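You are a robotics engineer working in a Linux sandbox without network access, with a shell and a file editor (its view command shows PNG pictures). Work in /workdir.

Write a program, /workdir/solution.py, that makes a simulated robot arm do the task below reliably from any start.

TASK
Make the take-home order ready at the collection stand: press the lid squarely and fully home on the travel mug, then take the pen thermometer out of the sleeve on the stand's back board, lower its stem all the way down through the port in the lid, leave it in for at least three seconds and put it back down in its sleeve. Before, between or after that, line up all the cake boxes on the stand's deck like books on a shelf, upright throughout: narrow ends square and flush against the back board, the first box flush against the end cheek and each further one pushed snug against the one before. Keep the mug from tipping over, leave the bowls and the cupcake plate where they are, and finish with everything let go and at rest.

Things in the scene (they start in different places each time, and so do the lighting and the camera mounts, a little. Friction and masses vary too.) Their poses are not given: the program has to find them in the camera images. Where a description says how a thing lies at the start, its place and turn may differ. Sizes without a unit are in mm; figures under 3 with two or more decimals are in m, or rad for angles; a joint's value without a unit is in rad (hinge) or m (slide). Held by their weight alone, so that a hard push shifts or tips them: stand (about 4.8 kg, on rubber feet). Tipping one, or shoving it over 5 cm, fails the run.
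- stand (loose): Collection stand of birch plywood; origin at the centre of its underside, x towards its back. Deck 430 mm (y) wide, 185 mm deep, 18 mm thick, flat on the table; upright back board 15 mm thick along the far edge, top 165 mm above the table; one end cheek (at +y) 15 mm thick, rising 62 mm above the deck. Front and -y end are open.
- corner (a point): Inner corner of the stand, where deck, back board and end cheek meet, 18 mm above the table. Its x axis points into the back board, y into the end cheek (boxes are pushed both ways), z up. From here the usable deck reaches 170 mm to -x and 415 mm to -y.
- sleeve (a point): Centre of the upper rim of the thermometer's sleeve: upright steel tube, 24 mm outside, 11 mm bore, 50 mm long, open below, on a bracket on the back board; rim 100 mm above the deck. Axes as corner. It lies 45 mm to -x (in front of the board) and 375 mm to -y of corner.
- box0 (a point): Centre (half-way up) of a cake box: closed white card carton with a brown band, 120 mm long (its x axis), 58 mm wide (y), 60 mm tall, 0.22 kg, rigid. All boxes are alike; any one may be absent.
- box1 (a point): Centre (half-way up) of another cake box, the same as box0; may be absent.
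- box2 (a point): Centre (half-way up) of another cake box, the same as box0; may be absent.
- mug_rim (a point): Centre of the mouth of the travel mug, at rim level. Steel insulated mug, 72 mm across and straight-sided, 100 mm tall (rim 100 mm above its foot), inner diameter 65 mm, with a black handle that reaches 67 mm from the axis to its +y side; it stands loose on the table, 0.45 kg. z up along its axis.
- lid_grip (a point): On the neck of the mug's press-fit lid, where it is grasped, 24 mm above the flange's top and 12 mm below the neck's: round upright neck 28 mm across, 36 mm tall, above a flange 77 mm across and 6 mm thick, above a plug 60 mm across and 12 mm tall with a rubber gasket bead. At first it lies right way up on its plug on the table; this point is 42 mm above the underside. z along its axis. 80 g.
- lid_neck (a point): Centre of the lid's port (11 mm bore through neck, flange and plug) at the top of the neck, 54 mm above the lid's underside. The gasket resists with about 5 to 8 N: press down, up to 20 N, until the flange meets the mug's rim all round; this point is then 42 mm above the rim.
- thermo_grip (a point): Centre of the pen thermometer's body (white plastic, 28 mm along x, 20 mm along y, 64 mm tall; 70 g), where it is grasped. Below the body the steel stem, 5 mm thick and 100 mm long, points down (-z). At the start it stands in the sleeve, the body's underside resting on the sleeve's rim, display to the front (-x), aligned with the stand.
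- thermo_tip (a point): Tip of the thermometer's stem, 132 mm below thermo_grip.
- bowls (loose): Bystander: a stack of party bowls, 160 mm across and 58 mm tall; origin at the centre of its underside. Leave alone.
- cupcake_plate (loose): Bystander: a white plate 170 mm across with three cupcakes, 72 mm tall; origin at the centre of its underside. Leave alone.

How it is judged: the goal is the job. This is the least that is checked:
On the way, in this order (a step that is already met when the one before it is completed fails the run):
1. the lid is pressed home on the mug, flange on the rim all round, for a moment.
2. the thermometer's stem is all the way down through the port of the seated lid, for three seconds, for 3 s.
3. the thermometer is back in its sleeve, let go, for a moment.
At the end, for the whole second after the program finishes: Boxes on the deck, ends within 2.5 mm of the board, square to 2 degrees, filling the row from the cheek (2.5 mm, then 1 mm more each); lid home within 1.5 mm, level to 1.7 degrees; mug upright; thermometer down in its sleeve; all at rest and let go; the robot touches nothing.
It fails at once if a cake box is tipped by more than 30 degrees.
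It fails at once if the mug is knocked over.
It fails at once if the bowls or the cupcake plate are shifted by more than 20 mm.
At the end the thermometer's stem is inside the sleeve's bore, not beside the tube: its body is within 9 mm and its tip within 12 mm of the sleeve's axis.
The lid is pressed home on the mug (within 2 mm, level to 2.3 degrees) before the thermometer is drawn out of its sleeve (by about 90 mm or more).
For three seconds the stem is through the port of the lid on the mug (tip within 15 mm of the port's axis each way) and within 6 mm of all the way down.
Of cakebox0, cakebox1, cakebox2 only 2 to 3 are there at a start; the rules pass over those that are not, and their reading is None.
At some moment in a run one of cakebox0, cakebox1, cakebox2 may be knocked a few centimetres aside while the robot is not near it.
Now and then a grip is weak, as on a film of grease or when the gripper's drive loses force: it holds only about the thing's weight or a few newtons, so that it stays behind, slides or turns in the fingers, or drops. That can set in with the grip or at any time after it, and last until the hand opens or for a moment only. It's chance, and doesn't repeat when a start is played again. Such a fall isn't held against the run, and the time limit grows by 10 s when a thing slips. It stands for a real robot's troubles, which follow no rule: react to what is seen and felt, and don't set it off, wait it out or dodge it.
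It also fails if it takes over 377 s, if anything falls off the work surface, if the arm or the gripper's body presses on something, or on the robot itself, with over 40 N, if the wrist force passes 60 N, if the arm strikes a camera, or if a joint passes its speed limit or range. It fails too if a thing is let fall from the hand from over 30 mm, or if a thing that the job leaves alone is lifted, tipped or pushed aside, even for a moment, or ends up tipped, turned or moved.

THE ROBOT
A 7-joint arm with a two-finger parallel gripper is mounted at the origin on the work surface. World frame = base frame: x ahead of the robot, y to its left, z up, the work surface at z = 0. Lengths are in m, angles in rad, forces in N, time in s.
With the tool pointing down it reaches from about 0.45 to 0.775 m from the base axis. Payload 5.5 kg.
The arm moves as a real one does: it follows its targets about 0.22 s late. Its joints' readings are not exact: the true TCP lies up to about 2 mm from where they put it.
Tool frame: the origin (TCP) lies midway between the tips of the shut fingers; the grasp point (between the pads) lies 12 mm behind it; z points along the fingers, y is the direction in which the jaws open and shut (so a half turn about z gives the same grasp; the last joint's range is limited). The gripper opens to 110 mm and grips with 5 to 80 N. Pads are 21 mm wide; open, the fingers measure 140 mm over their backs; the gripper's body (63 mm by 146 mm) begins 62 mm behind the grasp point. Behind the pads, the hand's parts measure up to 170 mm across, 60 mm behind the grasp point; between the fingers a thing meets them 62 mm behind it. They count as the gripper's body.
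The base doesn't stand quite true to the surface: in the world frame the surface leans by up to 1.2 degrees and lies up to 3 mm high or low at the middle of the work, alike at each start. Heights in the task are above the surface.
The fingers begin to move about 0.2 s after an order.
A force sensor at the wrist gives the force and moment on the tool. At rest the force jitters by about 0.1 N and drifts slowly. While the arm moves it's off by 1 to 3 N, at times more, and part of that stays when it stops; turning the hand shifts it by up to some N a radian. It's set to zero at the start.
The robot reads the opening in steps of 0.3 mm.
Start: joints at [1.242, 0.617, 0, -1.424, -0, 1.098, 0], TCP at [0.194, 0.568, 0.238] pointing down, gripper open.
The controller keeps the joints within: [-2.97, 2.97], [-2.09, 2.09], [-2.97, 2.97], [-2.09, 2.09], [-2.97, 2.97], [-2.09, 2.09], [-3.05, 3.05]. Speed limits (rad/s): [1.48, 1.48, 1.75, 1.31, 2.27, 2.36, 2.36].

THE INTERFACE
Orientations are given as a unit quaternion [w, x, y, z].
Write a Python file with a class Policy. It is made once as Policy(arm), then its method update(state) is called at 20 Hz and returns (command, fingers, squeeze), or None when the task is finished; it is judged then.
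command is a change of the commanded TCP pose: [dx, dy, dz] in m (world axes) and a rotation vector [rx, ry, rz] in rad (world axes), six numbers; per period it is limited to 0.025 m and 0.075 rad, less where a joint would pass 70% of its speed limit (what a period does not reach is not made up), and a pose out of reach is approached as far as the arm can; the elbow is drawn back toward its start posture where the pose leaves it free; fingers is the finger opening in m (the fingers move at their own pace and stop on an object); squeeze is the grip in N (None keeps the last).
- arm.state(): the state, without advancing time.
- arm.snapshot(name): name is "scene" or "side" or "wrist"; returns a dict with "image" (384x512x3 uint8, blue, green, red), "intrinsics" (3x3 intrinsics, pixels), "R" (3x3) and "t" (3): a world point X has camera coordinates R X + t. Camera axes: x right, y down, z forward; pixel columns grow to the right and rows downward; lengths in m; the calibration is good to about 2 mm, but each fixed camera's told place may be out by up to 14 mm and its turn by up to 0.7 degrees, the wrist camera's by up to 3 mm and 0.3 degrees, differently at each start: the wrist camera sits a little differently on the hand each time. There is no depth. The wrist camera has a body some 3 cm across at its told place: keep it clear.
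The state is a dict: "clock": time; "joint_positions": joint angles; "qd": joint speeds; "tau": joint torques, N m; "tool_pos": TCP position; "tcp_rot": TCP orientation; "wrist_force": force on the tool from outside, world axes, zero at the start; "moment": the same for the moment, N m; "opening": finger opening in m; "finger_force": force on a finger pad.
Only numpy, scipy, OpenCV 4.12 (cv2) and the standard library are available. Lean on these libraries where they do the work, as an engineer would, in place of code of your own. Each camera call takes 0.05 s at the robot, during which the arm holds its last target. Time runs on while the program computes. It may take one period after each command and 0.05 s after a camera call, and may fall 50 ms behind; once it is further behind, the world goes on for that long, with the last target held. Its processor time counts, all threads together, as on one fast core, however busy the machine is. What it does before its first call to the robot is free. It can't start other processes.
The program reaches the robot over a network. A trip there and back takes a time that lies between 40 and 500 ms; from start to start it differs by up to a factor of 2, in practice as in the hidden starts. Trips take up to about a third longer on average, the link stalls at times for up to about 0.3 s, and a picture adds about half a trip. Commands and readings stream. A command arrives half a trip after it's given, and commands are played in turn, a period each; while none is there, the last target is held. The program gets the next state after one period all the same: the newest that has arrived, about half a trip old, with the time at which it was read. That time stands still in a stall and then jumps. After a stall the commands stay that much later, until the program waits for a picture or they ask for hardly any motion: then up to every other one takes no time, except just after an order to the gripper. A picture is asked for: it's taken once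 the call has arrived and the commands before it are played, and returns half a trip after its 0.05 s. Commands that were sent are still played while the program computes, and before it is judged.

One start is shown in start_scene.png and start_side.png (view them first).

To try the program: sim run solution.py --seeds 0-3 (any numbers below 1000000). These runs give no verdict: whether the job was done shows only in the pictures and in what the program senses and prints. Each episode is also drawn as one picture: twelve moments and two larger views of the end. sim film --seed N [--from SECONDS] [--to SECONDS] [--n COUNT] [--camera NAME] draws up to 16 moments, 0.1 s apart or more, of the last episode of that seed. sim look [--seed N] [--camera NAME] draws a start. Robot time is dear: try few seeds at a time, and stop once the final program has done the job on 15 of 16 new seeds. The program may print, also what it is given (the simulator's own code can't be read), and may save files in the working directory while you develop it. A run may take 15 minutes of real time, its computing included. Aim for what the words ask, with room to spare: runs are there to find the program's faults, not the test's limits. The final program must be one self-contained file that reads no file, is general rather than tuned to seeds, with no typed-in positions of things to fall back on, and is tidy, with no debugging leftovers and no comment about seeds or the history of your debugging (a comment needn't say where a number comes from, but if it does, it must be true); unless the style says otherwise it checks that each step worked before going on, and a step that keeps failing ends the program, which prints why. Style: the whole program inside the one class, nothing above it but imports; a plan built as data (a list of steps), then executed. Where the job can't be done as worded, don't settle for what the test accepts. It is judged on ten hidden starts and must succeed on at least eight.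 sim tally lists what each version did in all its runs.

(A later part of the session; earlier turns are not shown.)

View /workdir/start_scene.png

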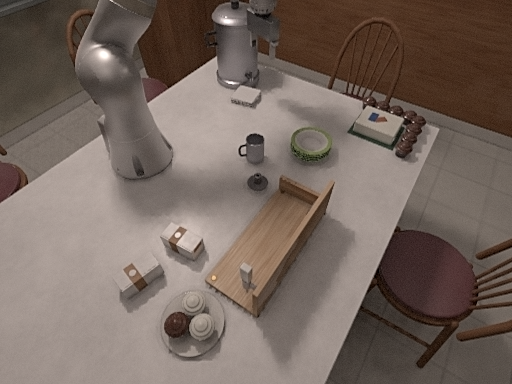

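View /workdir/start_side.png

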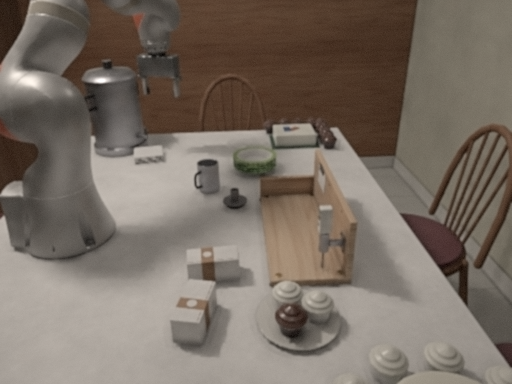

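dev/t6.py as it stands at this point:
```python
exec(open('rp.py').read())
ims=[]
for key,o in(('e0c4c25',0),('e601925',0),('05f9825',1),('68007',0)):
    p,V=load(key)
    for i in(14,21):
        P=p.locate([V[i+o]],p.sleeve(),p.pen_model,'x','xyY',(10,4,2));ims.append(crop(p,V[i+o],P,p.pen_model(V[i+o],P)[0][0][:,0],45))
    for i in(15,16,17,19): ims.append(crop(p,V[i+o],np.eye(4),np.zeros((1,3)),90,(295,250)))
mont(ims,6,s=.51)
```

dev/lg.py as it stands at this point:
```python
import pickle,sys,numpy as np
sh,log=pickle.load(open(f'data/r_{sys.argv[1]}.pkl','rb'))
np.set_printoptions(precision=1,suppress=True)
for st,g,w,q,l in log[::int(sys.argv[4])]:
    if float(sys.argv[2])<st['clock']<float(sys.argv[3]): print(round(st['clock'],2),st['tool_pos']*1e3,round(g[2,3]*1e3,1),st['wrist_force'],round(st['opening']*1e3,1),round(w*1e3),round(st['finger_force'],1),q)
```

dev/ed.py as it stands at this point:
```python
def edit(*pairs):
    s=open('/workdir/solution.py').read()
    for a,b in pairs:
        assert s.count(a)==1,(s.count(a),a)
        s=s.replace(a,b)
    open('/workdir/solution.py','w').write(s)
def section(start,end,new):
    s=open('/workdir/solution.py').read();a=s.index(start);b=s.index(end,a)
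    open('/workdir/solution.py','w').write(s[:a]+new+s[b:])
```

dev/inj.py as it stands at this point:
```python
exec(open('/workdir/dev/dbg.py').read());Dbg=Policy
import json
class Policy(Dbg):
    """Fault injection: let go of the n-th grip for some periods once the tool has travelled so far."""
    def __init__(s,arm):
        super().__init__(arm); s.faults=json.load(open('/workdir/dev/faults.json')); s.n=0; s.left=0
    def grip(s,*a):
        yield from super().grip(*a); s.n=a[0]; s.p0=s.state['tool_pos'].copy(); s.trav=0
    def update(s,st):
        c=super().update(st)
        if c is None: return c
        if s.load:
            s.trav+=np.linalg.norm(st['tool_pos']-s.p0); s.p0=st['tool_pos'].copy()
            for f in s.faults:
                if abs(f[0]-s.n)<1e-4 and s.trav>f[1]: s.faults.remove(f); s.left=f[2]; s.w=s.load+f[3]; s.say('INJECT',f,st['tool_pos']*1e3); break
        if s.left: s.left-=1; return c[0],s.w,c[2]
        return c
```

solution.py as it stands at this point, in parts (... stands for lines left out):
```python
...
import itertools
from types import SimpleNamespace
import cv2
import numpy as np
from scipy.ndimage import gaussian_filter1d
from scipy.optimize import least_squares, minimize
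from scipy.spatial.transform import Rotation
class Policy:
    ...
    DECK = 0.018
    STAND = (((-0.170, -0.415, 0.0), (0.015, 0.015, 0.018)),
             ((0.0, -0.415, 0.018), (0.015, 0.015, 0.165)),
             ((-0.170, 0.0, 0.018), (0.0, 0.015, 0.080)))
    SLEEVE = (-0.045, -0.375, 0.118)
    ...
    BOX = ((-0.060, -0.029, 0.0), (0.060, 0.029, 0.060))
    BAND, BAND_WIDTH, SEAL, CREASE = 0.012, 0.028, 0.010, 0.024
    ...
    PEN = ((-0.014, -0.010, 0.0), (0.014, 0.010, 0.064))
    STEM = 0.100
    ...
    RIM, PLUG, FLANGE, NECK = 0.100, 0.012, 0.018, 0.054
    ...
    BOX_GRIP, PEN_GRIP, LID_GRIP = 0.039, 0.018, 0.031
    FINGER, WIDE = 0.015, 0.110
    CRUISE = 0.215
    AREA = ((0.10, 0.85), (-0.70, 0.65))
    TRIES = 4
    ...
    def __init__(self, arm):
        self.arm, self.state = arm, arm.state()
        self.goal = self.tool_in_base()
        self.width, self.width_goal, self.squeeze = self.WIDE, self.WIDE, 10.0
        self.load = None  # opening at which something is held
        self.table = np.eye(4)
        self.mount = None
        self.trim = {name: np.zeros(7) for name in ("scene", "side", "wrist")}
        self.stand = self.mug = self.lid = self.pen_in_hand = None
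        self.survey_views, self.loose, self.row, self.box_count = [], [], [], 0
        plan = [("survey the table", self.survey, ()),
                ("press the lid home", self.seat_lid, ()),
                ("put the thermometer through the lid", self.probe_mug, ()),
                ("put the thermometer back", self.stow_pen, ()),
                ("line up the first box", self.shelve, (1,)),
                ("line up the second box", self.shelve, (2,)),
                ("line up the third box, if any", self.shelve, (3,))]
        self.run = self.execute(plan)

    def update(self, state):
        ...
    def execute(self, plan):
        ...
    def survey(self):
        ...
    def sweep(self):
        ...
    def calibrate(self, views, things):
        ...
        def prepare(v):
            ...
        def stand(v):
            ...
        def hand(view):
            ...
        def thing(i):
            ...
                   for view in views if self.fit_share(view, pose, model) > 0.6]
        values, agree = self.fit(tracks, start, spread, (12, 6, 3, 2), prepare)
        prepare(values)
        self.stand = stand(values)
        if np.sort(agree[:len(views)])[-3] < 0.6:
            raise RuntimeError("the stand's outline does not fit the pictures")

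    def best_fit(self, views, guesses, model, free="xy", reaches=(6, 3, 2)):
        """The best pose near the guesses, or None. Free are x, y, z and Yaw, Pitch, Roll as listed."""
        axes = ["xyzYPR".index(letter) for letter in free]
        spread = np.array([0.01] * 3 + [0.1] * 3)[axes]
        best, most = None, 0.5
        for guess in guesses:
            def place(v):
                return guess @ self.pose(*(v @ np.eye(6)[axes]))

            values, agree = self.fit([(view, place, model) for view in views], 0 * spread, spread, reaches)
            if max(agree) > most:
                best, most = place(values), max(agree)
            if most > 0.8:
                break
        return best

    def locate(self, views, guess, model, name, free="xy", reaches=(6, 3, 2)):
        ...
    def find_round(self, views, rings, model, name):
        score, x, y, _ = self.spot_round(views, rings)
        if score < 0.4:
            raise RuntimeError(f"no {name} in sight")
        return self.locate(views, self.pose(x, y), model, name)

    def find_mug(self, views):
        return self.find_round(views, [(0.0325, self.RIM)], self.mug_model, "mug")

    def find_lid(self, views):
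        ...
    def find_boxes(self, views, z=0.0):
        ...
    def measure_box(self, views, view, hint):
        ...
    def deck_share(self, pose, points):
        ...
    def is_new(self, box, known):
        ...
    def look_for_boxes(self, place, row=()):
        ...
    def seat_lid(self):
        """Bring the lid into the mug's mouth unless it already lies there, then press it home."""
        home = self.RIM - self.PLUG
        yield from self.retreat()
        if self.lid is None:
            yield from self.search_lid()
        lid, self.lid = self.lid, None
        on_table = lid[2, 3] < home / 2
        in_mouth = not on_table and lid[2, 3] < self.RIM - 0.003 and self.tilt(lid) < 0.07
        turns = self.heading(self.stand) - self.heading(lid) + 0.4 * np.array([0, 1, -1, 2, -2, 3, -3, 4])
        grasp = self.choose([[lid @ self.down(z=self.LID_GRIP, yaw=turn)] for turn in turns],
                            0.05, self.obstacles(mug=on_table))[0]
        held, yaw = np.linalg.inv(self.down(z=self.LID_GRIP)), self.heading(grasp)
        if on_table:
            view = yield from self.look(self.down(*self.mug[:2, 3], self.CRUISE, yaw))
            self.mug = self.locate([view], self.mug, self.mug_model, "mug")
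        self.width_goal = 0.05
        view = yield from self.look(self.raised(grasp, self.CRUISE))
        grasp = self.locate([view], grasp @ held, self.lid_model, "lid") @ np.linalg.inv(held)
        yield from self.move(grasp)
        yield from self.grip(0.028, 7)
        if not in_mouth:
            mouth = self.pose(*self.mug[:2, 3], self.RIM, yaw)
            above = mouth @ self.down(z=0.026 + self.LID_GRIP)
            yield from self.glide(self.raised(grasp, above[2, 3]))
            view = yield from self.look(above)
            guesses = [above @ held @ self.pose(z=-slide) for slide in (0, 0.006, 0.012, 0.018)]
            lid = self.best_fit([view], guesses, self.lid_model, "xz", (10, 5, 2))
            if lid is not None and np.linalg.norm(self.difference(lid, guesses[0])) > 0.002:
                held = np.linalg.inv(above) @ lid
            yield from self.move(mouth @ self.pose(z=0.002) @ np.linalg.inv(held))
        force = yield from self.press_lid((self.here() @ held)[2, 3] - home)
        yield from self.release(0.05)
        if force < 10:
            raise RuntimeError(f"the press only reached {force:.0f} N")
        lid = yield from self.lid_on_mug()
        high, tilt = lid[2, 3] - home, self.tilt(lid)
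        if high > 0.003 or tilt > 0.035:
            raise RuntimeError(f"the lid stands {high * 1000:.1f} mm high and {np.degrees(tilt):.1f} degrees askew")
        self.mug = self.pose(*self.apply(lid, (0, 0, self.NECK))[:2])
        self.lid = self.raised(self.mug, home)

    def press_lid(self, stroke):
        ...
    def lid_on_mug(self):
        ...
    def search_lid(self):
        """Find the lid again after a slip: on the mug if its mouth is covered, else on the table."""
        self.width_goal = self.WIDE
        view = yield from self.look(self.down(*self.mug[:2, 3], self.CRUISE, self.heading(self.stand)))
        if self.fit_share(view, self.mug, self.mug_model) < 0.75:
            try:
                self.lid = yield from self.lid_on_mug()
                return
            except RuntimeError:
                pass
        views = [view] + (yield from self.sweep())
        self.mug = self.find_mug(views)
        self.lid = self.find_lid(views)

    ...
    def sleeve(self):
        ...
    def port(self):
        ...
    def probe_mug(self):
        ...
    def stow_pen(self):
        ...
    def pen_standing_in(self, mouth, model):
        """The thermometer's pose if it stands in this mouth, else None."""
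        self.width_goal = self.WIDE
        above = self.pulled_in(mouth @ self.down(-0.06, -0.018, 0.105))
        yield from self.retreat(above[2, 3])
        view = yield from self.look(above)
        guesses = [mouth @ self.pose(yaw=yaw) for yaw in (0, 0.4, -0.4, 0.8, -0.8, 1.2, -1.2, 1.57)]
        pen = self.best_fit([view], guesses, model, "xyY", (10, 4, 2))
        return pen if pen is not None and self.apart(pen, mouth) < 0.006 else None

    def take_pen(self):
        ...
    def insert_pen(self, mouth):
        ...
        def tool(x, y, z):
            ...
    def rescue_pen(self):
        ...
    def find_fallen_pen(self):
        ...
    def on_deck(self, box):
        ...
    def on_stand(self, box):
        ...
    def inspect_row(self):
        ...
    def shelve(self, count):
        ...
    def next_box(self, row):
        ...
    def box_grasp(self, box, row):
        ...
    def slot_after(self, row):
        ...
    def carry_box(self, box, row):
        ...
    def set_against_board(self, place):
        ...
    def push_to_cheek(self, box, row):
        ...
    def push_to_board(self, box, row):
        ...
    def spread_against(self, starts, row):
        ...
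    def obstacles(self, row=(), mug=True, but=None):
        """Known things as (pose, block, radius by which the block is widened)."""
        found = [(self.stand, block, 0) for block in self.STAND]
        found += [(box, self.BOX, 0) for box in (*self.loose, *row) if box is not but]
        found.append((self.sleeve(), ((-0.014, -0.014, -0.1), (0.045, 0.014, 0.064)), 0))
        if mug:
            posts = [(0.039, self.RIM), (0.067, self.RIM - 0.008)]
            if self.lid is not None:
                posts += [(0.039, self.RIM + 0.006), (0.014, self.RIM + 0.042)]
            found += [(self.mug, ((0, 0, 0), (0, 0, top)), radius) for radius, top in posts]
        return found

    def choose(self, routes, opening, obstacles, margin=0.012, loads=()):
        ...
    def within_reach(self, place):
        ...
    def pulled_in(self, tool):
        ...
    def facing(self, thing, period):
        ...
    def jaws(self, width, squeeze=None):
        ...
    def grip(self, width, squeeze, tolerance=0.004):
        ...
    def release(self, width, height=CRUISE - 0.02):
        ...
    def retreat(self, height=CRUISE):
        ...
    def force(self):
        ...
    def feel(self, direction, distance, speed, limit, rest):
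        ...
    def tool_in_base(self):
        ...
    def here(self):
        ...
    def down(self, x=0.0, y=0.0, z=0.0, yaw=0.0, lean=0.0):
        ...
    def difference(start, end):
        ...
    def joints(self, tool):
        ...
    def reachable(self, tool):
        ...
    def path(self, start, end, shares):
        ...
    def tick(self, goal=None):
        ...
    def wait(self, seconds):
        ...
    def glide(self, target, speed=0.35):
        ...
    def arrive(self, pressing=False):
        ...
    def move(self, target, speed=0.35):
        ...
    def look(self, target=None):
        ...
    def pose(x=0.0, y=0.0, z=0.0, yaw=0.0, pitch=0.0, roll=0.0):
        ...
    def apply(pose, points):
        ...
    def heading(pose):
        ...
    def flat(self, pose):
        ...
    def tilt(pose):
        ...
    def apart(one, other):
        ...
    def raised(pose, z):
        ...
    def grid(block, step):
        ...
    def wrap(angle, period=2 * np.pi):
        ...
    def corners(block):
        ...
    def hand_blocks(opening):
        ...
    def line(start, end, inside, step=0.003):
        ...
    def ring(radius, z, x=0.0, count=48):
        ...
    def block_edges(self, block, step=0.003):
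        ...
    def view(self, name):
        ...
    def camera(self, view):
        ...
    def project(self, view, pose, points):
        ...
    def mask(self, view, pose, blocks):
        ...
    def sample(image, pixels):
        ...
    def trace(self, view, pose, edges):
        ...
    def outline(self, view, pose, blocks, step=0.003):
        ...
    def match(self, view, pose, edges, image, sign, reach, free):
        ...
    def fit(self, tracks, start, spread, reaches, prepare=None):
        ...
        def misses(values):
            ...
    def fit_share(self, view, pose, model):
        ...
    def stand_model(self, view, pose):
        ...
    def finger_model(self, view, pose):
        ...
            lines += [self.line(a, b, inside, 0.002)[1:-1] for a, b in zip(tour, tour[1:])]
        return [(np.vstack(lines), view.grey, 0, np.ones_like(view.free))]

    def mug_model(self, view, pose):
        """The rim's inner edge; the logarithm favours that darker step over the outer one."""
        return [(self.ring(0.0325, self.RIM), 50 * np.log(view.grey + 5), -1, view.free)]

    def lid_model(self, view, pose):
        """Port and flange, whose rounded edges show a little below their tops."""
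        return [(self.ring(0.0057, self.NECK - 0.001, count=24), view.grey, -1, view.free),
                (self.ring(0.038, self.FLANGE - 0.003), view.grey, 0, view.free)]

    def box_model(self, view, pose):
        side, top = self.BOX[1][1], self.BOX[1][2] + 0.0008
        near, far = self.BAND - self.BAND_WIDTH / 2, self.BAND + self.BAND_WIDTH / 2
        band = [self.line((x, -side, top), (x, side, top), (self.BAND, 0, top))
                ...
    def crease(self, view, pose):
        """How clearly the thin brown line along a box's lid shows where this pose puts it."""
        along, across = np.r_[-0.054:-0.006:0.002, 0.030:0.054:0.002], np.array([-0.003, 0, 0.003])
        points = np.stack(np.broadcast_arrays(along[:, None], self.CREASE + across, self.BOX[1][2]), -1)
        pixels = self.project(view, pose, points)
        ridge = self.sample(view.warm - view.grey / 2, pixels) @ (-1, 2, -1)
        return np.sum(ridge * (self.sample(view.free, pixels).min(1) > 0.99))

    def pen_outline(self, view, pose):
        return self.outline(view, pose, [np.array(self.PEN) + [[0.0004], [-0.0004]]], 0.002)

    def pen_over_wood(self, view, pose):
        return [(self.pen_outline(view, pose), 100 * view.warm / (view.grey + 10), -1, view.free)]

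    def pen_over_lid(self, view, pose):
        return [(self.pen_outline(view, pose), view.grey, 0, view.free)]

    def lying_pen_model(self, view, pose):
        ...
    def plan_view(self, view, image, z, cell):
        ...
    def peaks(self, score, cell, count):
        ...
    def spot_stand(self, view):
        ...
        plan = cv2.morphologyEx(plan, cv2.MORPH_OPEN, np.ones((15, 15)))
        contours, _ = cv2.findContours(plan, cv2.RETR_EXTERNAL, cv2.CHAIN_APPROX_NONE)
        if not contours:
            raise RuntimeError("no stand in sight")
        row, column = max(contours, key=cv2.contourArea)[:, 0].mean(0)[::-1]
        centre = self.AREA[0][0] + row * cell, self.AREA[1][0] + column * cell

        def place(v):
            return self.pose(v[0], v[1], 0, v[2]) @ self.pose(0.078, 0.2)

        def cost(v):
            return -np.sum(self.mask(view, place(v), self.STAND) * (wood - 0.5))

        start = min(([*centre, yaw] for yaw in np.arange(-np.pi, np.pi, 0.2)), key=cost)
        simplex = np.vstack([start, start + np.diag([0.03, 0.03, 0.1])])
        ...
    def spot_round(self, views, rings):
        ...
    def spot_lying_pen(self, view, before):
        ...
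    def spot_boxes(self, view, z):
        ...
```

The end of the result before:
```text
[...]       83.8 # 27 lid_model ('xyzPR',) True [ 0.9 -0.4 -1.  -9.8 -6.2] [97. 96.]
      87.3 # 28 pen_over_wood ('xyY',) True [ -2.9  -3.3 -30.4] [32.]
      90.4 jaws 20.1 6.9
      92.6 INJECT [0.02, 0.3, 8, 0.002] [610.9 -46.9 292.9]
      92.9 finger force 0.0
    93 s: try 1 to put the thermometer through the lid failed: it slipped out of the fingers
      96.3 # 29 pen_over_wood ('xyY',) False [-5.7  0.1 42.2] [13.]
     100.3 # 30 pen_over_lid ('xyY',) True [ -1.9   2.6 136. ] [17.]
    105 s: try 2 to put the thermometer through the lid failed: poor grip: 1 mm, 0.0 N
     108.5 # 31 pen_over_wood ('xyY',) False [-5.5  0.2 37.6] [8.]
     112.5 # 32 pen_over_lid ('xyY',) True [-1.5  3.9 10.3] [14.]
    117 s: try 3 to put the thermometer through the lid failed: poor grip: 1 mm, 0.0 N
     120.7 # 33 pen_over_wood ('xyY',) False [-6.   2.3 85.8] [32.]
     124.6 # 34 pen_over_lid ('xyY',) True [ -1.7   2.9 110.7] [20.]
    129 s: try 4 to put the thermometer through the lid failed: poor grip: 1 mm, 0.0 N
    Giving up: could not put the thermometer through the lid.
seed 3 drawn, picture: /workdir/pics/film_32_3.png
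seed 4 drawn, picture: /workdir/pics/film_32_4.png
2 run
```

```bash
cd /workdir/dev; cat > t6.py <<'E'
exec(open('rp.py').read())
ims=[]
p,V=load('78f6b29');mug=V[25].ctx['mug']
ims.append(crop(p,V[23],mug,p.ring(.0325,.1)[:,0],55));ims.append(crop(p,V[25],mug,p.ring(.0325,.1)[:,0],130,(290,220)));ims.append(crop(p,V[30],mug,p.ring(.0325,.1)[:,0],70))
for key,i in(('78f6b29',28),('6a3a429',15),('e601925',14)):
    p,V=load(key);P=p.locate([V[i]],p.sleeve(),p.pen_over_wood,'x','xyY',(10,4,2));ims.append(crop(p,V[i],P,p.pen_outline(V[i],P)[:,0],45));print((np.linalg.inv(p.sleeve())@P)[:3,3]*1e3,p.fit([(V[i],lambda v:P@p.pose(*v),p.pen_over_wood)],[0,0],np.array([.01,.01]),(2,)))
mont(ims,3)
E
python3 t6.py; python3 lg.py 78f6b29 49.5 53 3;python3 lg.py 78f6b29 71.5 81 5
```

View /workdir/m.png

```text
[-1.13  0.53  0.  ] (array([0., 0.]), [np.float64(0.8928571428571429)])
[0.36 1.08 0.  ] (array([-0.,  0.]), [np.float64(0.6153846153846154)])
[0.38 0.92 0.  ] (array([ 0., -0.]), [np.float64(0.543859649122807)])
49.62 [433.7 175.2 156.3] 71.4 [0.8 2.6 0.1] 50.0 50 0.0 10
49.77 [433.8 174.8 122.8] 45.4 [0.6 4.  0.2] 50.0 50 0.0 10
49.92 [433.8 174.4  89.1] 31.6 [-0.3  3.2 -0.5] 50.0 50 0.0 10
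50.06 [433.5 173.9  61.5] 30.6 [-0.1  2.1 -0.7] 50.0 50 0.0 10
50.22 [433.2 173.5  40.8] 30.6 [ 0.3  2.6 -1.2] 50.0 50 0.0 10
50.37 [433.1 173.4  33.2] 30.6 [ 0.2  3.2 -0.7] 50.0 50 0.0 10
50.52 [433.1 173.4  31.2] 30.6 [ 0.5  3.  -0.1] 50.0 50 0.0 10
50.66 [433.1 173.3  30.8] 30.6 [ 0.4  3.  -0.1] 50.0 38 0.0 7
50.82 [433.1 173.3  30.6] 30.6 [ 0.4  3.1 -0.1] 50.0 20 0.0 7
50.97 [433.1 173.3  30.6] 30.6 [ 0.4  3.  -0.2] 47.4 3 0.0 7
51.11 [433.1 173.3  30.6] 30.6 [ 0.4  3.1 -0.1] 31.7 3 0.0 7
51.27 [433.1 173.4  30.6] 30.6 [0.4 3.  0.6] 26.6 3 7.0 7
51.42 [433.1 173.4  30.6] 31.6 [0.4 3.1 0.5] 26.6 3 7.0 7
51.57 [433.1 173.3  30.6] 45.0 [0.5 3.  0.5] 26.6 3 7.0 7
51.71 [433.  173.3  31.3] 69.3 [ 0.4  3.2 -1.6] 26.6 3 7.0 7
51.87 [433.  173.4  39.7] 98.6 [ 0.4  3.2 -1.7] 26.6 3 7.0 7
52.02 [433.2 173.7  58.4] 118.9 [ 1.1  3.5 -0.8] 12.7 3 0.0 7
52.17 [433.5 174.1  84.2] 131.5 [ 0.8  3.  -0.7] 3.6 3 0.0 7
52.32 [433.6 174.5 108.1] 153.6 [0.2 3.3 0.9] 3.0 3 0.0 7
52.47 [433.4 174.6 123.8] 178.9 [-0.2  3.2 -0.8] 3.0 3 0.0 7
52.62 [433.4 174.8 142.9] 201.1 [ 0.4  2.6 -0.8] 3.0 3 0.0 7
52.76 [433.5 175.1 164.8] 213.6 [ 0.3  2.8 -0.6] 3.0 3 0.0 7
52.92 [433.6 175.4 189. ] 214.6 [ 0.7  3.1 -0.3] 3.0 15 0.0 7
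71.67 [433.1 173.   30.6] 30.6 [0.3 3.  0.2] 50.0 3 0.0 7
71.94 [433.1 173.   30.6] 30.6 [0.2 3.  0.9] 26.6 3 7.0 7
72.19 [433.1 173.   30.6] 34.5 [0.1 3.  0.9] 26.6 3 7.0 7
72.44 [433.  172.9  30.7] 69.3 [ 0.3  3.  -1.1] 26.6 3 7.0 7
72.69 [433.  173.1  43. ] 117.9 [ 0.6  2.5 -2.3] 26.6 3 7.0 7
72.94 [433.4 173.7  81.2] 152.7 [ 1.4  3.  -1.3] 26.6 3 7.0 7
73.18 [433.6 174.3 124.8] 156.5 [0.5 3.1 0.2] 26.6 3 7.0 7
73.43 [433.2 174.9 151.6] 156.2 [ 0.8  2.1 -0.1] 26.6 3 7.0 7
73.68 [422.5 189.3 156. ] 155.8 [ 0.6  2.2 -1.2] 26.6 3 7.0 7
73.94 [393.3 224.1 156. ] 155.5 [-0.   3.5 -0.3] 26.6 3 7.0 7
74.19 [359.1 257.2 155.7] 155.5 [-0.3  3.8  0.1] 26.6 3 7.0 7
74.44 [338.9 273.7 155.5] 155.5 [-0.6  3.5 -0.9] 26.6 3 7.0 7
74.69 [335.5 276.2 155.4] 155.5 [ 0.5  3.2 -0.8] 26.6 3 7.0 7
74.8 [335.3 276.3 155.4] 155.5 [ 0.4  3.  -0.7] 26.6 3 7.0 7
75.5 [335.2 276.4 155.4] 145.4 [ 0.4  3.1 -0.7] 26.6 3 7.0 7
75.75 [335.3 276.4 151.3] 131.5 [ 0.4  2.8 -0.3] 26.6 3 7.0 7
76.0 [335.2 276.2 138.6] 131.5 [-0.1  3.2 -1. ] 26.6 3 7.0 7
76.25 [335.1 276.1 132.2] 131.5 [ 0.3  2.9 -1.1] 26.6 3 7.0 7
76.5 [335.2 276.1 131.5] 131.5 [ 0.2  3.1 -0.7] 26.6 3 7.0 7
76.74 [335.1 276.1 131.4] 130.0 [ 0.3  3.1 -0.7] 26.6 3 7.0 7
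76.99 [335.2 276.1 130.7] 128.5 [ 0.2  3.1 -0.7] 26.6 3 7.0 7
77.25 [335.2 276.1 129.2] 127.0 [ 0.1  3.1 -0.8] 26.6 3 7.0 7
77.5 [335.2 276.1 127.7] 125.5 [ 0.3  3.  -0.6] 26.6 3 7.0 7
77.75 [335.2 276.1 126.2] 124.0 [ 0.2  3.2 -0.5] 26.6 3 7.0 7
78.0 [335.1 276.  124.7] 122.5 [ 0.3  3.1 -0.7] 26.6 3 7.0 7
78.25 [335.2 276.  123.2] 121.0 [ 0.1  3.2 -0. ] 26.6 3 7.0 7
78.5 [335.1 276.1 121.8] 119.5 [-1.1  4.2  3. ] 26.6 3 7.0 7
78.75 [335.2 276.1 120.3] 118.0 [-1.3  3.8  5.4] 26.6 3 7.0 7
79.0 [335.2 276.1 118.8] 116.5 [-1.2  3.8  5.4] 26.6 3 7.0 7
79.24 [335.2 276.1 117.4] 115.0 [-1.2  3.8  5.8] 26.6 3 7.0 7
79.49 [335.2 276.1 115.9] 113.8 [-2.5  4.5 13.6] 26.6 3 7.0 7
79.74 [335.3 276.1 114.6] 113.8 [-0.8  2.8 14.1] 26.9 3 7.0 7
79.99 [335.4 276.1 114.1] 113.8 [-0.6  2.7 14.6] 26.9 3 7.0 7
80.25 [335.4 276.1 114. ] 113.8 [-0.5  2.5 15.4] 26.9 33 7.0 10
80.49 [335.4 276.1 114. ] 113.8 [-0.7  2.4 16. ] 26.6 50 10.0 10
80.75 [335.2 275.9 113.8] 113.8 [0.3 3.1 0.1] 45.6 50 0.0 10
80.99 [335.1 275.9 113.7] 134.4 [ 0.2  3.  -0.1] 50.0 50 0.0 10
```

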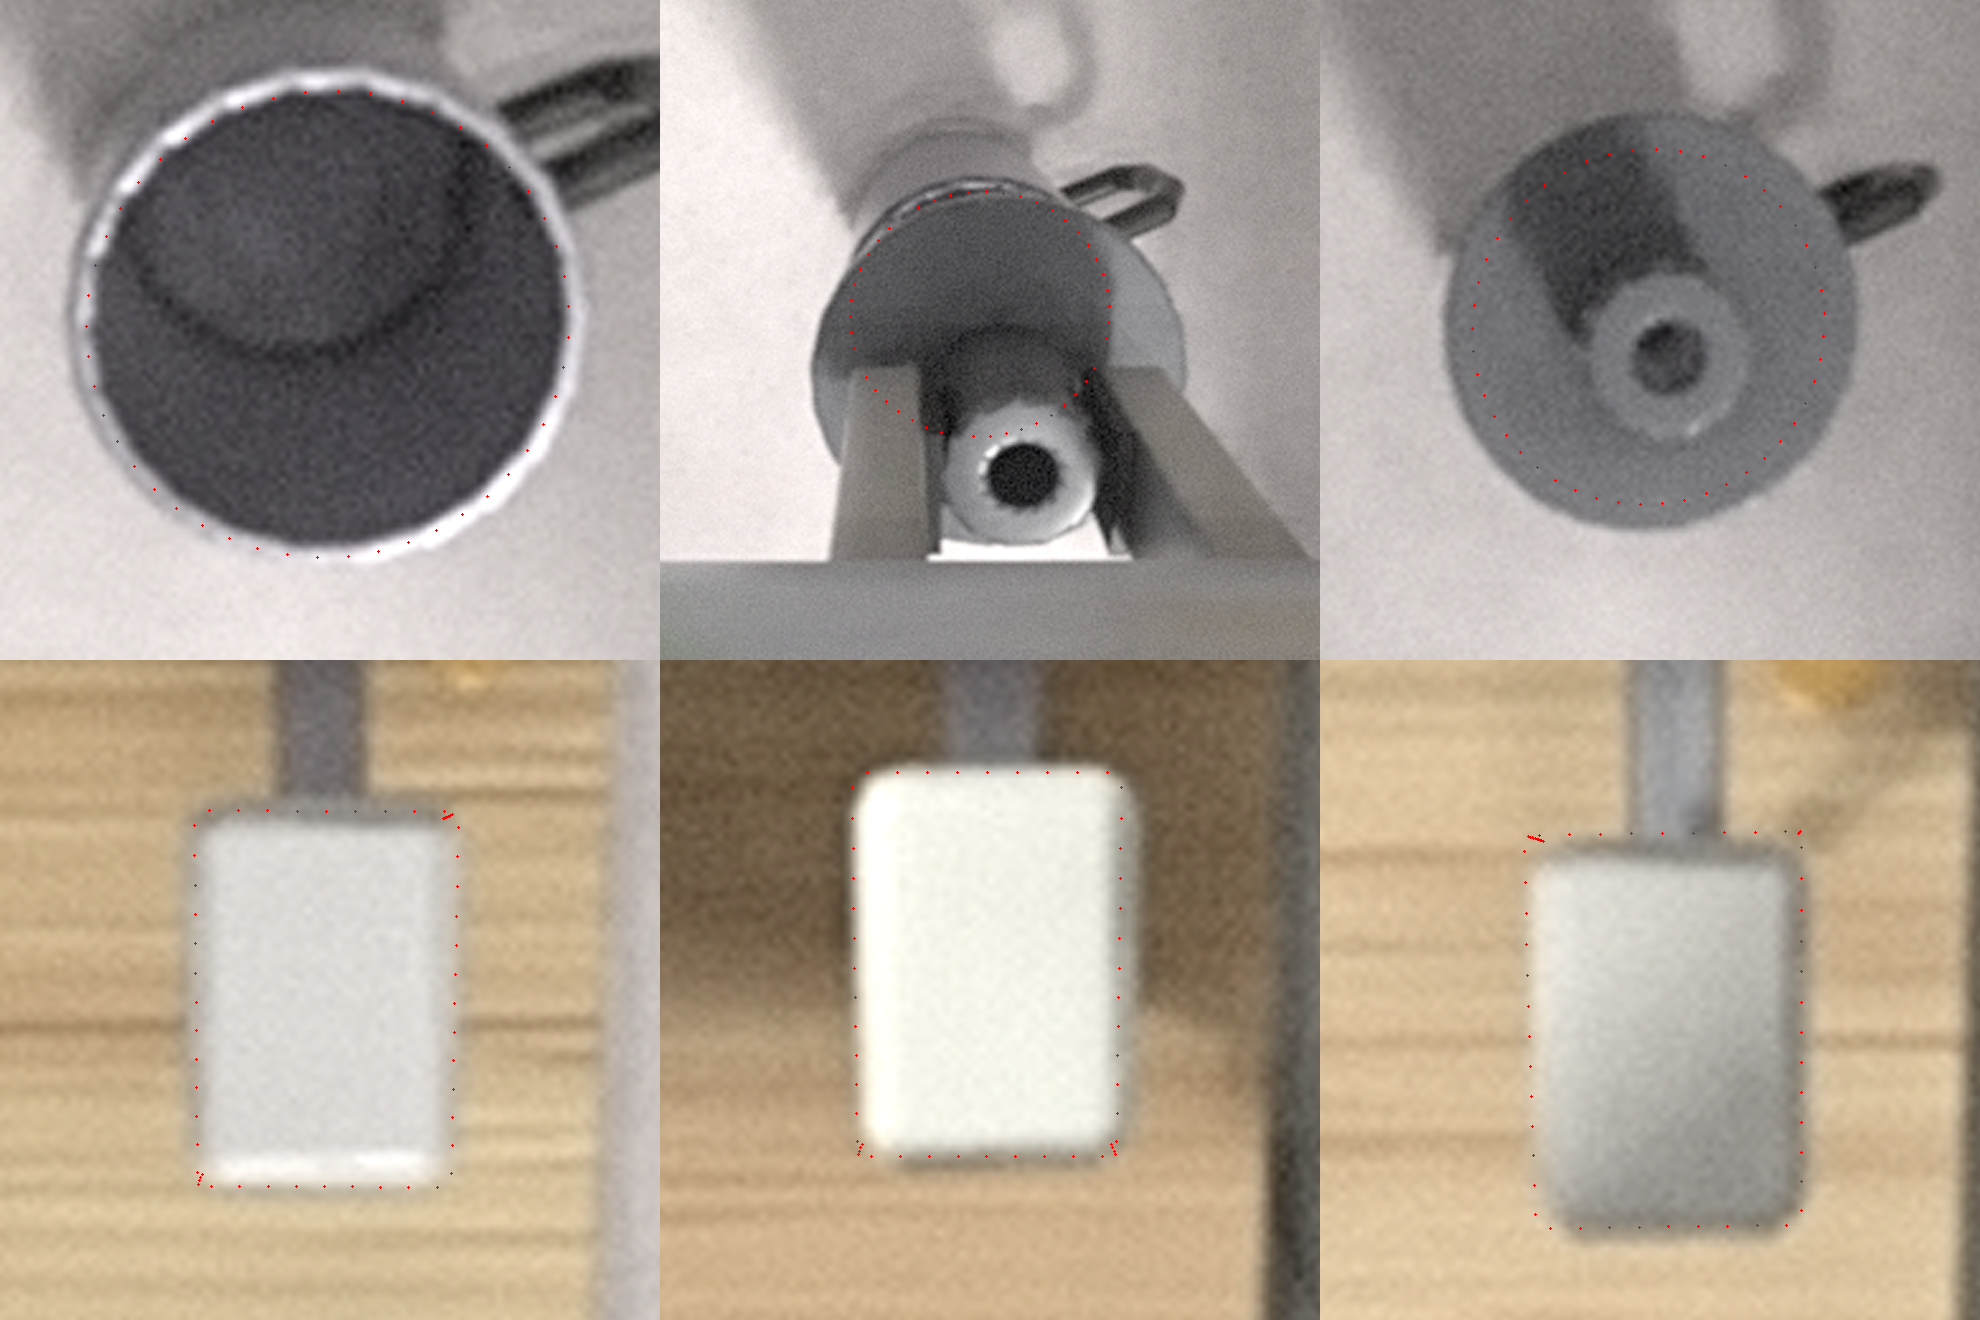

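```bash
cd /workdir/dev; python3 - <<'E'
from ed import *
section('    def best_fit(self','        best, most = None, 0.5','''    def best_fit(self, views, guesses, model, free="xy", reaches=(6, 3, 2)):
        """The best pose near the guesses, or None.

        Of x, y, z, Yaw, Pitch and Roll those listed are free. Size, if listed, absorbs the
        way bright edges bleed outwards.
        """
        axes = ["xyzYPRS".index(letter) for letter in free]
        spread = np.array([0.01] * 3 + [0.1] * 3 + [0.01])[axes]
''')
edit(('''            def place(v):
                return guess @ self.pose(*(v @ np.eye(6)[axes]))
''','''            def place(v, sized=True):
                *shift, size = v @ np.eye(7)[axes]
                return guess @ self.pose(*shift) @ np.diag([1 + size * sized, 1 + size * sized, 1, 1])
'''),
("best, most = place(values), max(agree)","best, most = place(values, False), max(agree)"),
('self.mug_model, "mug")\n        self.width_goal','self.mug_model, "mug", "xyS")\n        self.width_goal'),
("return self.locate(views, self.pose(x, y), model, name)",'return self.locate(views, self.pose(x, y), model, name, "xyS")'),
('''for slide in (0, 0.006, 0.012, 0.018)]
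            lid = self.best_fit([view], guesses, self.lid_model, "xz", (10, 5, 2))''','''for slide in np.arange(0, 0.022, 0.003)]
            lid = self.best_fit([view], guesses, self.lid_model, "xz", (5, 2))'''),
('''        return self.outline(view, pose, [np.array(self.PEN) + [[0.0004], [-0.0004]]], 0.002)''',
'''        """The straight parts of the top's rounded outline."""
        x, y, z = np.subtract(self.PEN[1], (0, 0, 0.002))
        tour = [(x, y, z), (-x, y, z), (-x, -y, z), (x, -y, z), (x, y, z)]
        return np.vstack([self.line(a, b, (0, 0, z), 0.0015)[1:-1] for a, b in zip(tour, tour[1:])])'''),
("def pen_outline(self, view, pose):","def pen_top(self):"),
("(self.pen_outline(view, pose), 100","(self.pen_top(), 100"),
("(self.pen_outline(view, pose), view.grey","(self.pen_top(), view.grey"),
('''        guesses = [mouth @ self.pose(yaw=yaw) for yaw in (0, 0.4, -0.4, 0.8, -0.8, 1.2, -1.2, 1.57)]
        pen = self.best_fit([view], guesses, model, "xyY", (10, 4, 2))
''','''        if self.fit_share(view, mouth @ self.pose(z=-self.NECK), self.port_model) > 0.8:
            return None
        guesses = [mouth @ self.pose(yaw=yaw) for yaw in (0, 0.4, -0.4, 0.8, -0.8, 1.2, -1.2, 1.57)]
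        pen = self.best_fit([view], guesses, model, "xyYS", (10, 4, 2))
'''),
('''    def lid_model(self, view, pose):
        """Port and flange, whose rounded edges show a little below their tops."""
        return [(self.ring(0.0057, self.NECK - 0.001, count=24), view.grey, -1, view.free),
                (self.ring(0.038, self.FLANGE - 0.003), view.grey, 0, view.free)]''','''    def port_model(self, view, pose):
        return [(self.ring(0.0057, self.NECK - 0.001, count=24), view.grey, -1, view.free)]

    def lid_model(self, view, pose):
        """Port and flange, whose rounded edges show a little below their tops."""
        return self.port_model(view, pose) + [(self.ring(0.038, self.FLANGE - 0.003), view.grey, 0, view.free)]'''),
("TRIES = 4","TRIES = 6"),
('''        if self.lid is None:
            yield from self.search_lid()
        lid, self.lid = self.lid, None
''','''        if self.lid_touched:
            yield from self.search_lid()
        lid, self.lid_touched = self.lid, True
'''),
('''        self.stand = self.mug = self.lid = self.pen_in_hand = None
''','''        self.stand = self.mug = self.lid = self.pen_in_hand = None
        self.lid_touched = False
'''),
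('''        """Find the lid again after a slip: on the mug if its mouth is covered, else on the table."""
        self.width_goal = self.WIDE
''','''        """Find the lid again: where it lay, on the mug if that is covered, or elsewhere on the table."""
        self.width_goal = self.WIDE
        view = yield from self.look(self.down(*self.lid[:2, 3], self.CRUISE, self.heading(self.stand)))
        lid = self.best_fit([view], [self.lid], self.lid_model)
        if lid is not None and lid[2, 3] < self.PLUG and self.fit_share(view, lid, self.port_model) > 0.8:
            self.lid = lid
            return
'''),
('''            posts = [(0.039, self.RIM), (0.067, self.RIM - 0.008)]
            if self.lid is not None:
''','''            posts = [(0.039, self.RIM), (0.067, self.RIM - 0.008)]
            if self.lid[2, 3] > self.PLUG:
'''))
E
cat > t6.py <<'E'
exec(open('rp.py').read())
of=Policy.fit
def f(s,*a,**k):
    r=of(s,*a,**k);s.l=r;return r
Policy.fit=f
for key,ii in(('78f6b29',[28,29,30]),('6a3a429',[15,16,17]),('e601925',[14,21]),('e0c4c25',[14,21]),('05f9825',[15,22])):
    p,V=load(key)
    for n,i in enumerate(ii):
        m=p.port() if n==2 else p.sleeve()
        P=p.best_fit([V[i]],[m],p.pen_over_lid if n==2 else p.pen_over_wood,'xyYS',(10,4,2));print(key,i,p.l[0]*1e3,p.l[1],p.fit_share(V[i],m@p.pose(z=-.054),p.port_model))
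for key,i,j in(('78f6b29',23,25),('6a3a429',10,12),('e601925',9,11),('e0c4c25',9,11),('05f9825',10,12)):
    p,V=load(key);m=V[j].ctx['mug'];p.best_fit([V[i]],[m],p.mug_model,'xyS');print('mug',p.l[0]*1e3,p.l[1],'final',(p.mug-m)[:2,3]*1e3,p.fit_share(V[i],m,p.mug_model),p.fit_share(V[j+1],m,p.mug_model))
    G=np.linalg.inv(p.table)@V[j].tool@np.linalg.inv(p.down(z=.031));p.best_fit([V[j]],[G],p.lid_model,'xz',(5,2));print('  hand',p.l[0]*1e3,p.l[1])
E
python3 t6.py; cd ..;  sim run dev/inj.py --seeds 3,4 2>&1 | cut -c1-170
```

```text
78f6b29 28 [-1.04  0.68 -5.85  0.65] [np.float64(0.9444444444444444)] 0.0
78f6b29 29 [-4.61 -2.26 53.9  -0.06] [np.float64(0.24074074074074073)] 1.0
78f6b29 30 [ 2.65 -0.58 39.69  1.93] [np.float64(0.2037037037037037)] 1.0
6a3a429 15 [ 0.5   0.7  11.34  8.99] [np.float64(0.7777777777777778)] 0.0
6a3a429 16 [-3.77 -0.82  2.5  -0.06] [np.float64(0.16666666666666666)] 1.0
6a3a429 17 [ -2.11   0.37 -24.47  -2.56] [np.float64(0.24074074074074073)] 0.8333333333333334
e601925 14 [  0.33   0.9   16.66 -18.35] [np.float64(0.7777777777777778)] 0.0
e601925 21 [  1.31   0.49  10.78 -16.29] [np.float64(0.6481481481481481)] 0.0
e0c4c25 14 [-0.14  0.63  3.17  7.43] [np.float64(0.9259259259259259)] 0.0
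e0c4c25 21 [-0.08  0.16  3.48  6.71] [np.float64(0.9259259259259259)] 0.0
05f9825 15 [-0.54  0.57 -2.44 27.5 ] [np.float64(0.9444444444444444)] 0.0
05f9825 22 [-0.36 -0.01 -6.84 28.46] [np.float64(0.9444444444444444)] 0.0
mug [  0.86  -0.27 -22.75] [np.float64(1.0)] final [ 0.34 -0.09] 1.0 0.020833333333333332
  hand [1.08 1.37] [np.float64(0.8)]
mug [  0.32   0.15 -14.74] [np.float64(1.0)] final [ 0.7  -0.16] 1.0 0.0625
  hand [ 1.26 -1.28] [np.float64(0.8484848484848485)]
mug [  0.4   -0.62 -18.18] [np.float64(1.0)] final [-0.49 -0.28] 1.0 0.0625
  hand [ 1.48 -1.56] [np.float64(0.6176470588235294)]
mug [  0.44  -0.07 -13.85] [np.float64(1.0)] final [-0.83 -0.03] 1.0 0.0
  hand [0.88 0.15] [np.float64(0.9666666666666667)]
mug [  0.57   0.01 -18.  ] [np.float64(1.0)] final [-0.77 -0.09] 1.0 0.0
  hand [ 1.08 -0.16] [np.float64(0.9166666666666666)]
seed 3: ran (210.74 s, 32.31 s of it while the program computed)
  peaks (forces smoothed over 0.04 s; joint_speed as a share of its limit): {'wrist_N': 14.61, 'joint_speed': 0.49}
  printed:
      17.8 # 8 mug_model ('xyS',) True [  0.1  -1.5 -16. ] [100.  84.   0.   0.   0.   0.   0.]
      17.8 # 8 lid_model ('xyS',) True [ 0.1  0.6 13.2] [ 82.  83.  90.  50.   0.  55. 100.]
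      17.8 key 6a3a431 table [  1.9 -17.2 999.9   1.3] trim [ 0.8  1.7 -1.8 -3.7 -1.2 -3.7 -1.1] things 3
      28.4 # 10 mug_model ('xyS',) True [  1.   -0.3 -15. ] [100.]
      31.0 # 11 lid_model ('xy',) True [ 0.  -0.6] [79.]
      33.9 jaws 27.5 7.0
      37.1 # 12 lid_model ('xz',) True [1.3 0.8] [96.]
      42.5 feel 19.0 went 17.1 F 15.3 [-0.8 -1.  15.3]
      46.4 # 14 lid_model ('xyzPR',) True [ 0.5 -0.4  0.9  3.3 -4.3] [93. 97.]
      50.2 # 15 pen_over_wood ('xyYS',) True [-3.2  3.4 24.9 -0. ] [43.]
      53.7 jaws 19.8 7.0
      55.9 INJECT [0.02, 0.3, 8, 0.002] [634.1 -39.7 293.6]
      56.3 finger force 0.0
    57 s: try 1 to put the thermometer through the lid failed: it slipped out of the fingers
      66.4 hint 0.167 [395.8 386.8   0. ] -0.7
      69.6 hint 0.155 [369.2 409.4   0. ] -2.53
      72.9 hint 0.19 [ 546.5 -357.9    0. ] 1.05
      76.1 hint 0.191 [ 567.  -339.6    0. ] -2.27
      79.4 hint 0.171 [ 499.3 -352.6    0. ] 0.17
      82.8 hint 0.189 [648.9 261.    0. ] -0.35
      86.6 hint 0.188 [642.9 255.9   0. ] -0.44
      86.6 # 24 lying_pen_model ('xyY',) False [  5.9   1.3 -73. ] [ 0.  0. 14. 14. 18.  3.  0.]
      86.6 # 24 lying_pen_model ('xyY',) False [ 2.7  0.4 15.9] [ 0.  0.  9. 15. 13. 16.  0.]
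      86.6 # 24 lying_pen_model ('xyY',) True [ -2.7   7.1 -65.2] [15.  0.  0.  0.  0. 36. 58.]
    87 s: try 2 to put the thermometer through the lid failed: there is no room for the hand
      95.2 # 26 pen_over_lid ('xyYS',) False [-3.9 -2.5 50.8 -2.2] [28.]
      97.5 hint 0.166 [395.8 386.8   0. ] -0.7
     100.6 hint 0.155 [369.2 409.4   0. ] -2.53
     103.7 hint 0.189 [ 544.5 -359.9    0. ] 1.05
     106.7 hint 0.191 [ 567.  -339.6    0. ] -2.27
     110.1 hint 0.17 [ 499.3 -352.6    0. ] 0.17
     113.7 hint 0.191 [648.9 261.    0. ] -0.35
     117.4 hint 0.188 [642.9 255.9   0. ] -0.44
     117.4 # 33 lying_pen_model ('xyY',) False [ -4.2   1.6 -68.4] [ 0.  0. 19. 11. 21.  5.  0.]
     117.4 # 33 lying_pen_model ('xyY',) True [ -2.9   7.  -64.7] [15.  0.  0.  0.  0. 35. 57.]
    117 s: try 3 to put the thermometer through the lid failed: there is no room for the hand
     128.1 hint 0.168 [395.8 386.8   0. ] -0.7
     131.1 hint 0.156 [369.2 409.4   0. ] -2.53
     134.4 hint 0.189 [ 544.5 -359.9    0. ] 1.05
     137.5 hint 0.191 [ 567.  -339.6    0. ] -2.27
     140.7 hint 0.171 [ 499.3 -352.6    0. ] 0.17
     144.2 hint 0.191 [648.9 261.    0. ] -0.35
     147.7 hint 0.188 [642.9 255.9   0. ] -0.44
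     147.7 # 42 lying_pen_model ('xyY',) False [  2.1   0.4 -70.2] [ 0.  0. 18. 10. 15.  0.  0.]
     147.7 # 42 lying_pen_model ('xyY',) True [ -2.9   7.1 -65.2] [ 5.  0.  0.  0.  0. 38. 59.]
    148 s: try 4 to put the thermometer through the lid failed: there is no room for the hand
     158.0 hint 0.169 [395.8 386.8   0. ] -0.7
     161.2 hint 0.154 [367.1 409.4   0. ] -2.53
     164.4 hint 0.19 [ 544.5 -359.9    0. ] 1.05
     167.6 hint 0.192 [ 567.  -339.6    0. ] -2.27
     170.9 hint 0.17 [ 499.3 -352.6    0. ] 0.17
     174.4 hint 0.19 [648.9 261.    0. ] -0.35
     177.9 hint 0.189 [642.9 255.9   0. ] -0.44
     177.9 # 51 lying_pen_model ('xyY',) False [  1.6   1.6 -70.2] [ 0.  0. 16. 13. 16.  3.  0.]
     177.9 # 51 lying_pen_model ('xyY',) True [ -2.6   7.  -65.2] [10.  0.  0.  0.  0. 36. 57.]
    178 s: try 5 to put the thermometer through the lid failed: there is no room for the hand
     186.0 # 53 pen_over_lid ('xyYS',) False [-4.4 -2.2 -8.9 -5.2] [30.]
     188.4 hint 0.167 [395.8 386.8   0. ] -0.7
     191.4 hint 0.152 [371.2 409.4   0. ] -2.53
     194.6 hint 0.189 [ 544.5 -359.9    0. ] 1.05
     197.6 hint 0.191 [ 567.  -339.6    0. ] -2.27
     201.1 hint 0.17 [ 499.3 -352.6    0. ] 0.17
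     204.5 hint 0.191 [648.9 261.    0. ] -0.35
     208.0 hint 0.189 [642.9 255.9   0. ] -0.44
     208.0 # 60 lying_pen_model ('xyY',) True [ -2.9   7.  -65.1] [20.  0.  0.  0.  0. 36. 58.]
    208 s: try 6 to put the thermometer through the lid failed: there is no room for the hand
    Giving up: could not put the thermometer through the lid.
seed 4: ran (207.23 s, 33.76 s of it while the program computed)
  peaks (forces smoothed over 0.04 s; joint_speed as a share of its limit): {'wrist_N': 15.87, 'joint_speed': 0.49}
  printed:
      17.0 # 8 mug_model ('xyS',) True [  0.8   0.4 -19.9] [100. 100.   0.   0.   0.   0.   0.]
      17.0 # 8 lid_model ('xyS',) True [ 0.2 -1.  27.2] [82. 82. 56.  0.  0.  0. 75.]
      17.0 key 78f6b31 table [ -0.7 -13.  999.9   2.1] trim [ 0.3  0.4  2.  -5.5  1.4 -3.6  2.1] things 4
      23.2 # 9 mug_model ('xyS',) True [  0.9  -0.1 -21.6] [100.]
      25.1 # 10 lid_model ('xy',) True [0.7 0.1] [88.]
      29.7 jaws 26.6 4.6
    30 s: try 1 to press the lid home failed: it slipped out of the fingers
      31.8 # 11 lid_model () True [-0.6 -0.3] [89.]
      33.8 # 12 mug_model ('xyS',) True [ -0.    0.  -20.8] [100.]
      35.9 # 13 lid_model ('xy',) True [-0.1  0. ] [88.]
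      38.7 jaws 26.6 7.0
      41.4 # 14 lid_model ('xz',) True [1.1 1.5] [84.]
      46.5 feel 19.0 went 17.7 F 15.9 [-1.  -0.9 15.9]
      50.1 # 16 lid_model ('xyzPR',) True [  0.8  -0.4  -0.9 -10.   -3.6] [97. 96.]
      53.5 # 17 pen_over_wood ('xyYS',) True [-1.   0.6  3.   1.3] [94.]
      56.8 jaws 19.8 7.0
      59.1 INJECT [0.02, 0.3, 8, 0.002] [611.8 -49.7 293. ]
      59.6 finger force 0.0
    60 s: try 1 to put the thermometer through the lid failed: it slipped out of the fingers
      69.3 hint 0.186 [336.7 240.1   0. ] -0.26
      72.3 hint 0.182 [416.  162.8   0. ] 2.36
      75.4 hint 0.159 [434.4 204.5   0. ] -0.87
      78.6 hint 0.064 [ 587.6 -207.7   18. ] -0.09
      81.7 hint 0.143 [ 639.3 -200.7   18. ] -0.26
      85.0 hint 0.164 [ 644.9 -311.3    0. ] 1.66
      88.3 hint 0.158 [426.1 194.6   0. ] -0.7
      88.3 # 26 lying_pen_model ('xyY',) False [-3.7 -4.3 39.1] [30. 29. 17.  0.  0.  0. 31.]
      88.3 # 26 lying_pen_model ('xyY',) False [-8.4 -6.9 85.8] [28. 42. 28.  0.  0.  0. 23.]
      88.3 # 26 lying_pen_model ('xyY',) False [ 5.3  3.  10.4] [ 0. 15. 20. 14. 25. 22.  0.]
    88 s: try 2 to put the thermometer through the lid failed: the thermometer is nowhere to be seen
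      98.2 hint 0.185 [336.7 240.1   0. ] -0.26
     101.2 hint 0.182 [418.1 160.8   0. ] 2.36
     104.4 hint 0.16 [434.4 204.5   0. ] -0.87
     107.3 hint 0.061 [ 591.5 -213.5   18. ] -0.0
     110.7 hint 0.143 [ 639.3 -200.7   18. ] -0.26
     114.3 hint 0.162 [ 644.9 -311.3    0. ] 1.66
     117.8 hint 0.156 [426.1 194.6   0. ] -0.7
     117.8 # 35 lying_pen_model ('xyY',) False [-5.1 -5.1 45.2] [25. 38. 13.  0.  0.  0. 41.]
     117.8 # 35 lying_pen_model ('xyY',) False [-6.5 -6.7 81.2] [33. 34. 23.  0.  0.  0. 22.]
     117.8 # 35 lying_pen_model ('xyY',) False [ 0.4  2.9 19. ] [ 0.  5. 10. 18. 26. 28.  0.]
    118 s: try 3 to put the thermometer through the lid failed: the thermometer is nowhere to be seen
     127.8 hint 0.186 [336.7 240.1   0. ] -0.26
     130.8 hint 0.18 [416.  162.8   0. ] 2.36
     133.8 hint 0.159 [440.6 206.5   0. ] -0.96
     136.7 hint 0.063 [ 591.5 -213.5   18. ] -0.0
     139.9 hint 0.143 [ 639.3 -200.7   18. ] -0.26
     143.2 hint 0.162 [ 659.1 -301.1    0. ] 1.83
     146.7 hint 0.158 [426.1 194.6   0. ] -0.7
     146.7 # 44 lying_pen_model ('xyY',) False [-3.7 -4.5 45.2] [27. 23. 17.  0.  0.  0. 37.]
     146.7 # 44 lying_pen_model ('xyY',) False [-12.9  -6.9  80. ] [31. 40. 28.  0.  0.  0. 20.]
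     146.7 # 44 lying_pen_model ('xyY',) False [ 6.7  0.3 -6.4] [ 0. 15. 30. 19. 26. 25.  0.]
    147 s: try 4 to put the thermometer through the lid failed: the thermometer is nowhere to be seen
     156.7 hint 0.185 [336.7 240.1   0. ] -0.26
     159.7 hint 0.183 [418.1 160.8   0. ] 2.36
     162.8 hint 0.16 [440.6 206.5   0. ] -0.96
     165.6 hint 0.065 [ 591.5 -213.5   18. ] -0.0
     168.9 hint 0.142 [ 641.3 -200.7   18. ] -0.26
     172.1 hint 0.162 [ 646.9 -311.3    0. ] 1.66
     175.5 hint 0.158 [426.1 194.6   0. ] -0.7
     175.5 # 53 lying_pen_model ('xyY',) False [-5.7 -4.8 47.1] [28. 31. 11.  0.  0.  0. 36.]
     175.5 # 53 lying_pen_model ('xyY',) False [-8.  -7.1 87.2] [31. 41. 26.  0.  0.  0. 24.]
     175.5 # 53 lying_pen_model ('xyY',) False [ 1.1  3.4 18.8] [ 0.  5.  5. 21. 27. 31.  0.]
    175 s: try 5 to put the thermometer through the lid failed: the thermometer is nowhere to be seen
     185.4 hint 0.186 [336.7 240.1   0. ] -0.26
     188.3 hint 0.181 [418.1 160.8   0. ] 2.36
     191.3 hint 0.16 [434.4 204.5   0. ] -0.87
     194.2 hint 0.064 [ 591.5 -213.5   18. ] -0.0
     197.5 hint 0.143 [ 639.3 -200.7   18. ] -0.26
     200.7 hint 0.164 [ 644.9 -311.3    0. ] 1.66
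     204.1 hint 0.157 [426.1 194.6   0. ] -0.7
     204.1 # 62 lying_pen_model ('xyY',) False [ 0.3 -4.5 48.2] [27. 29. 18.  0.  0.  0. 37.]
     204.1 # 62 lying_pen_model ('xyY',) False [-10.6  -6.8  76.5] [34. 35. 27.  0.  0.  0. 20.]
     204.1 # 62 lying_pen_model ('xyY',) False [ 0.7  2.9 15.5] [ 0.  0.  5. 16. 27. 27.  0.]
    204 s: try 6 to put the thermometer through the lid failed: the thermometer is nowhere to be seen
    Giving up: could not put the thermometer through the lid.
seed 3 drawn, picture: /workdir/pics/film_34_3.png
seed 4 drawn, picture: /workdir/pics/film_34_4.png
2 run
```

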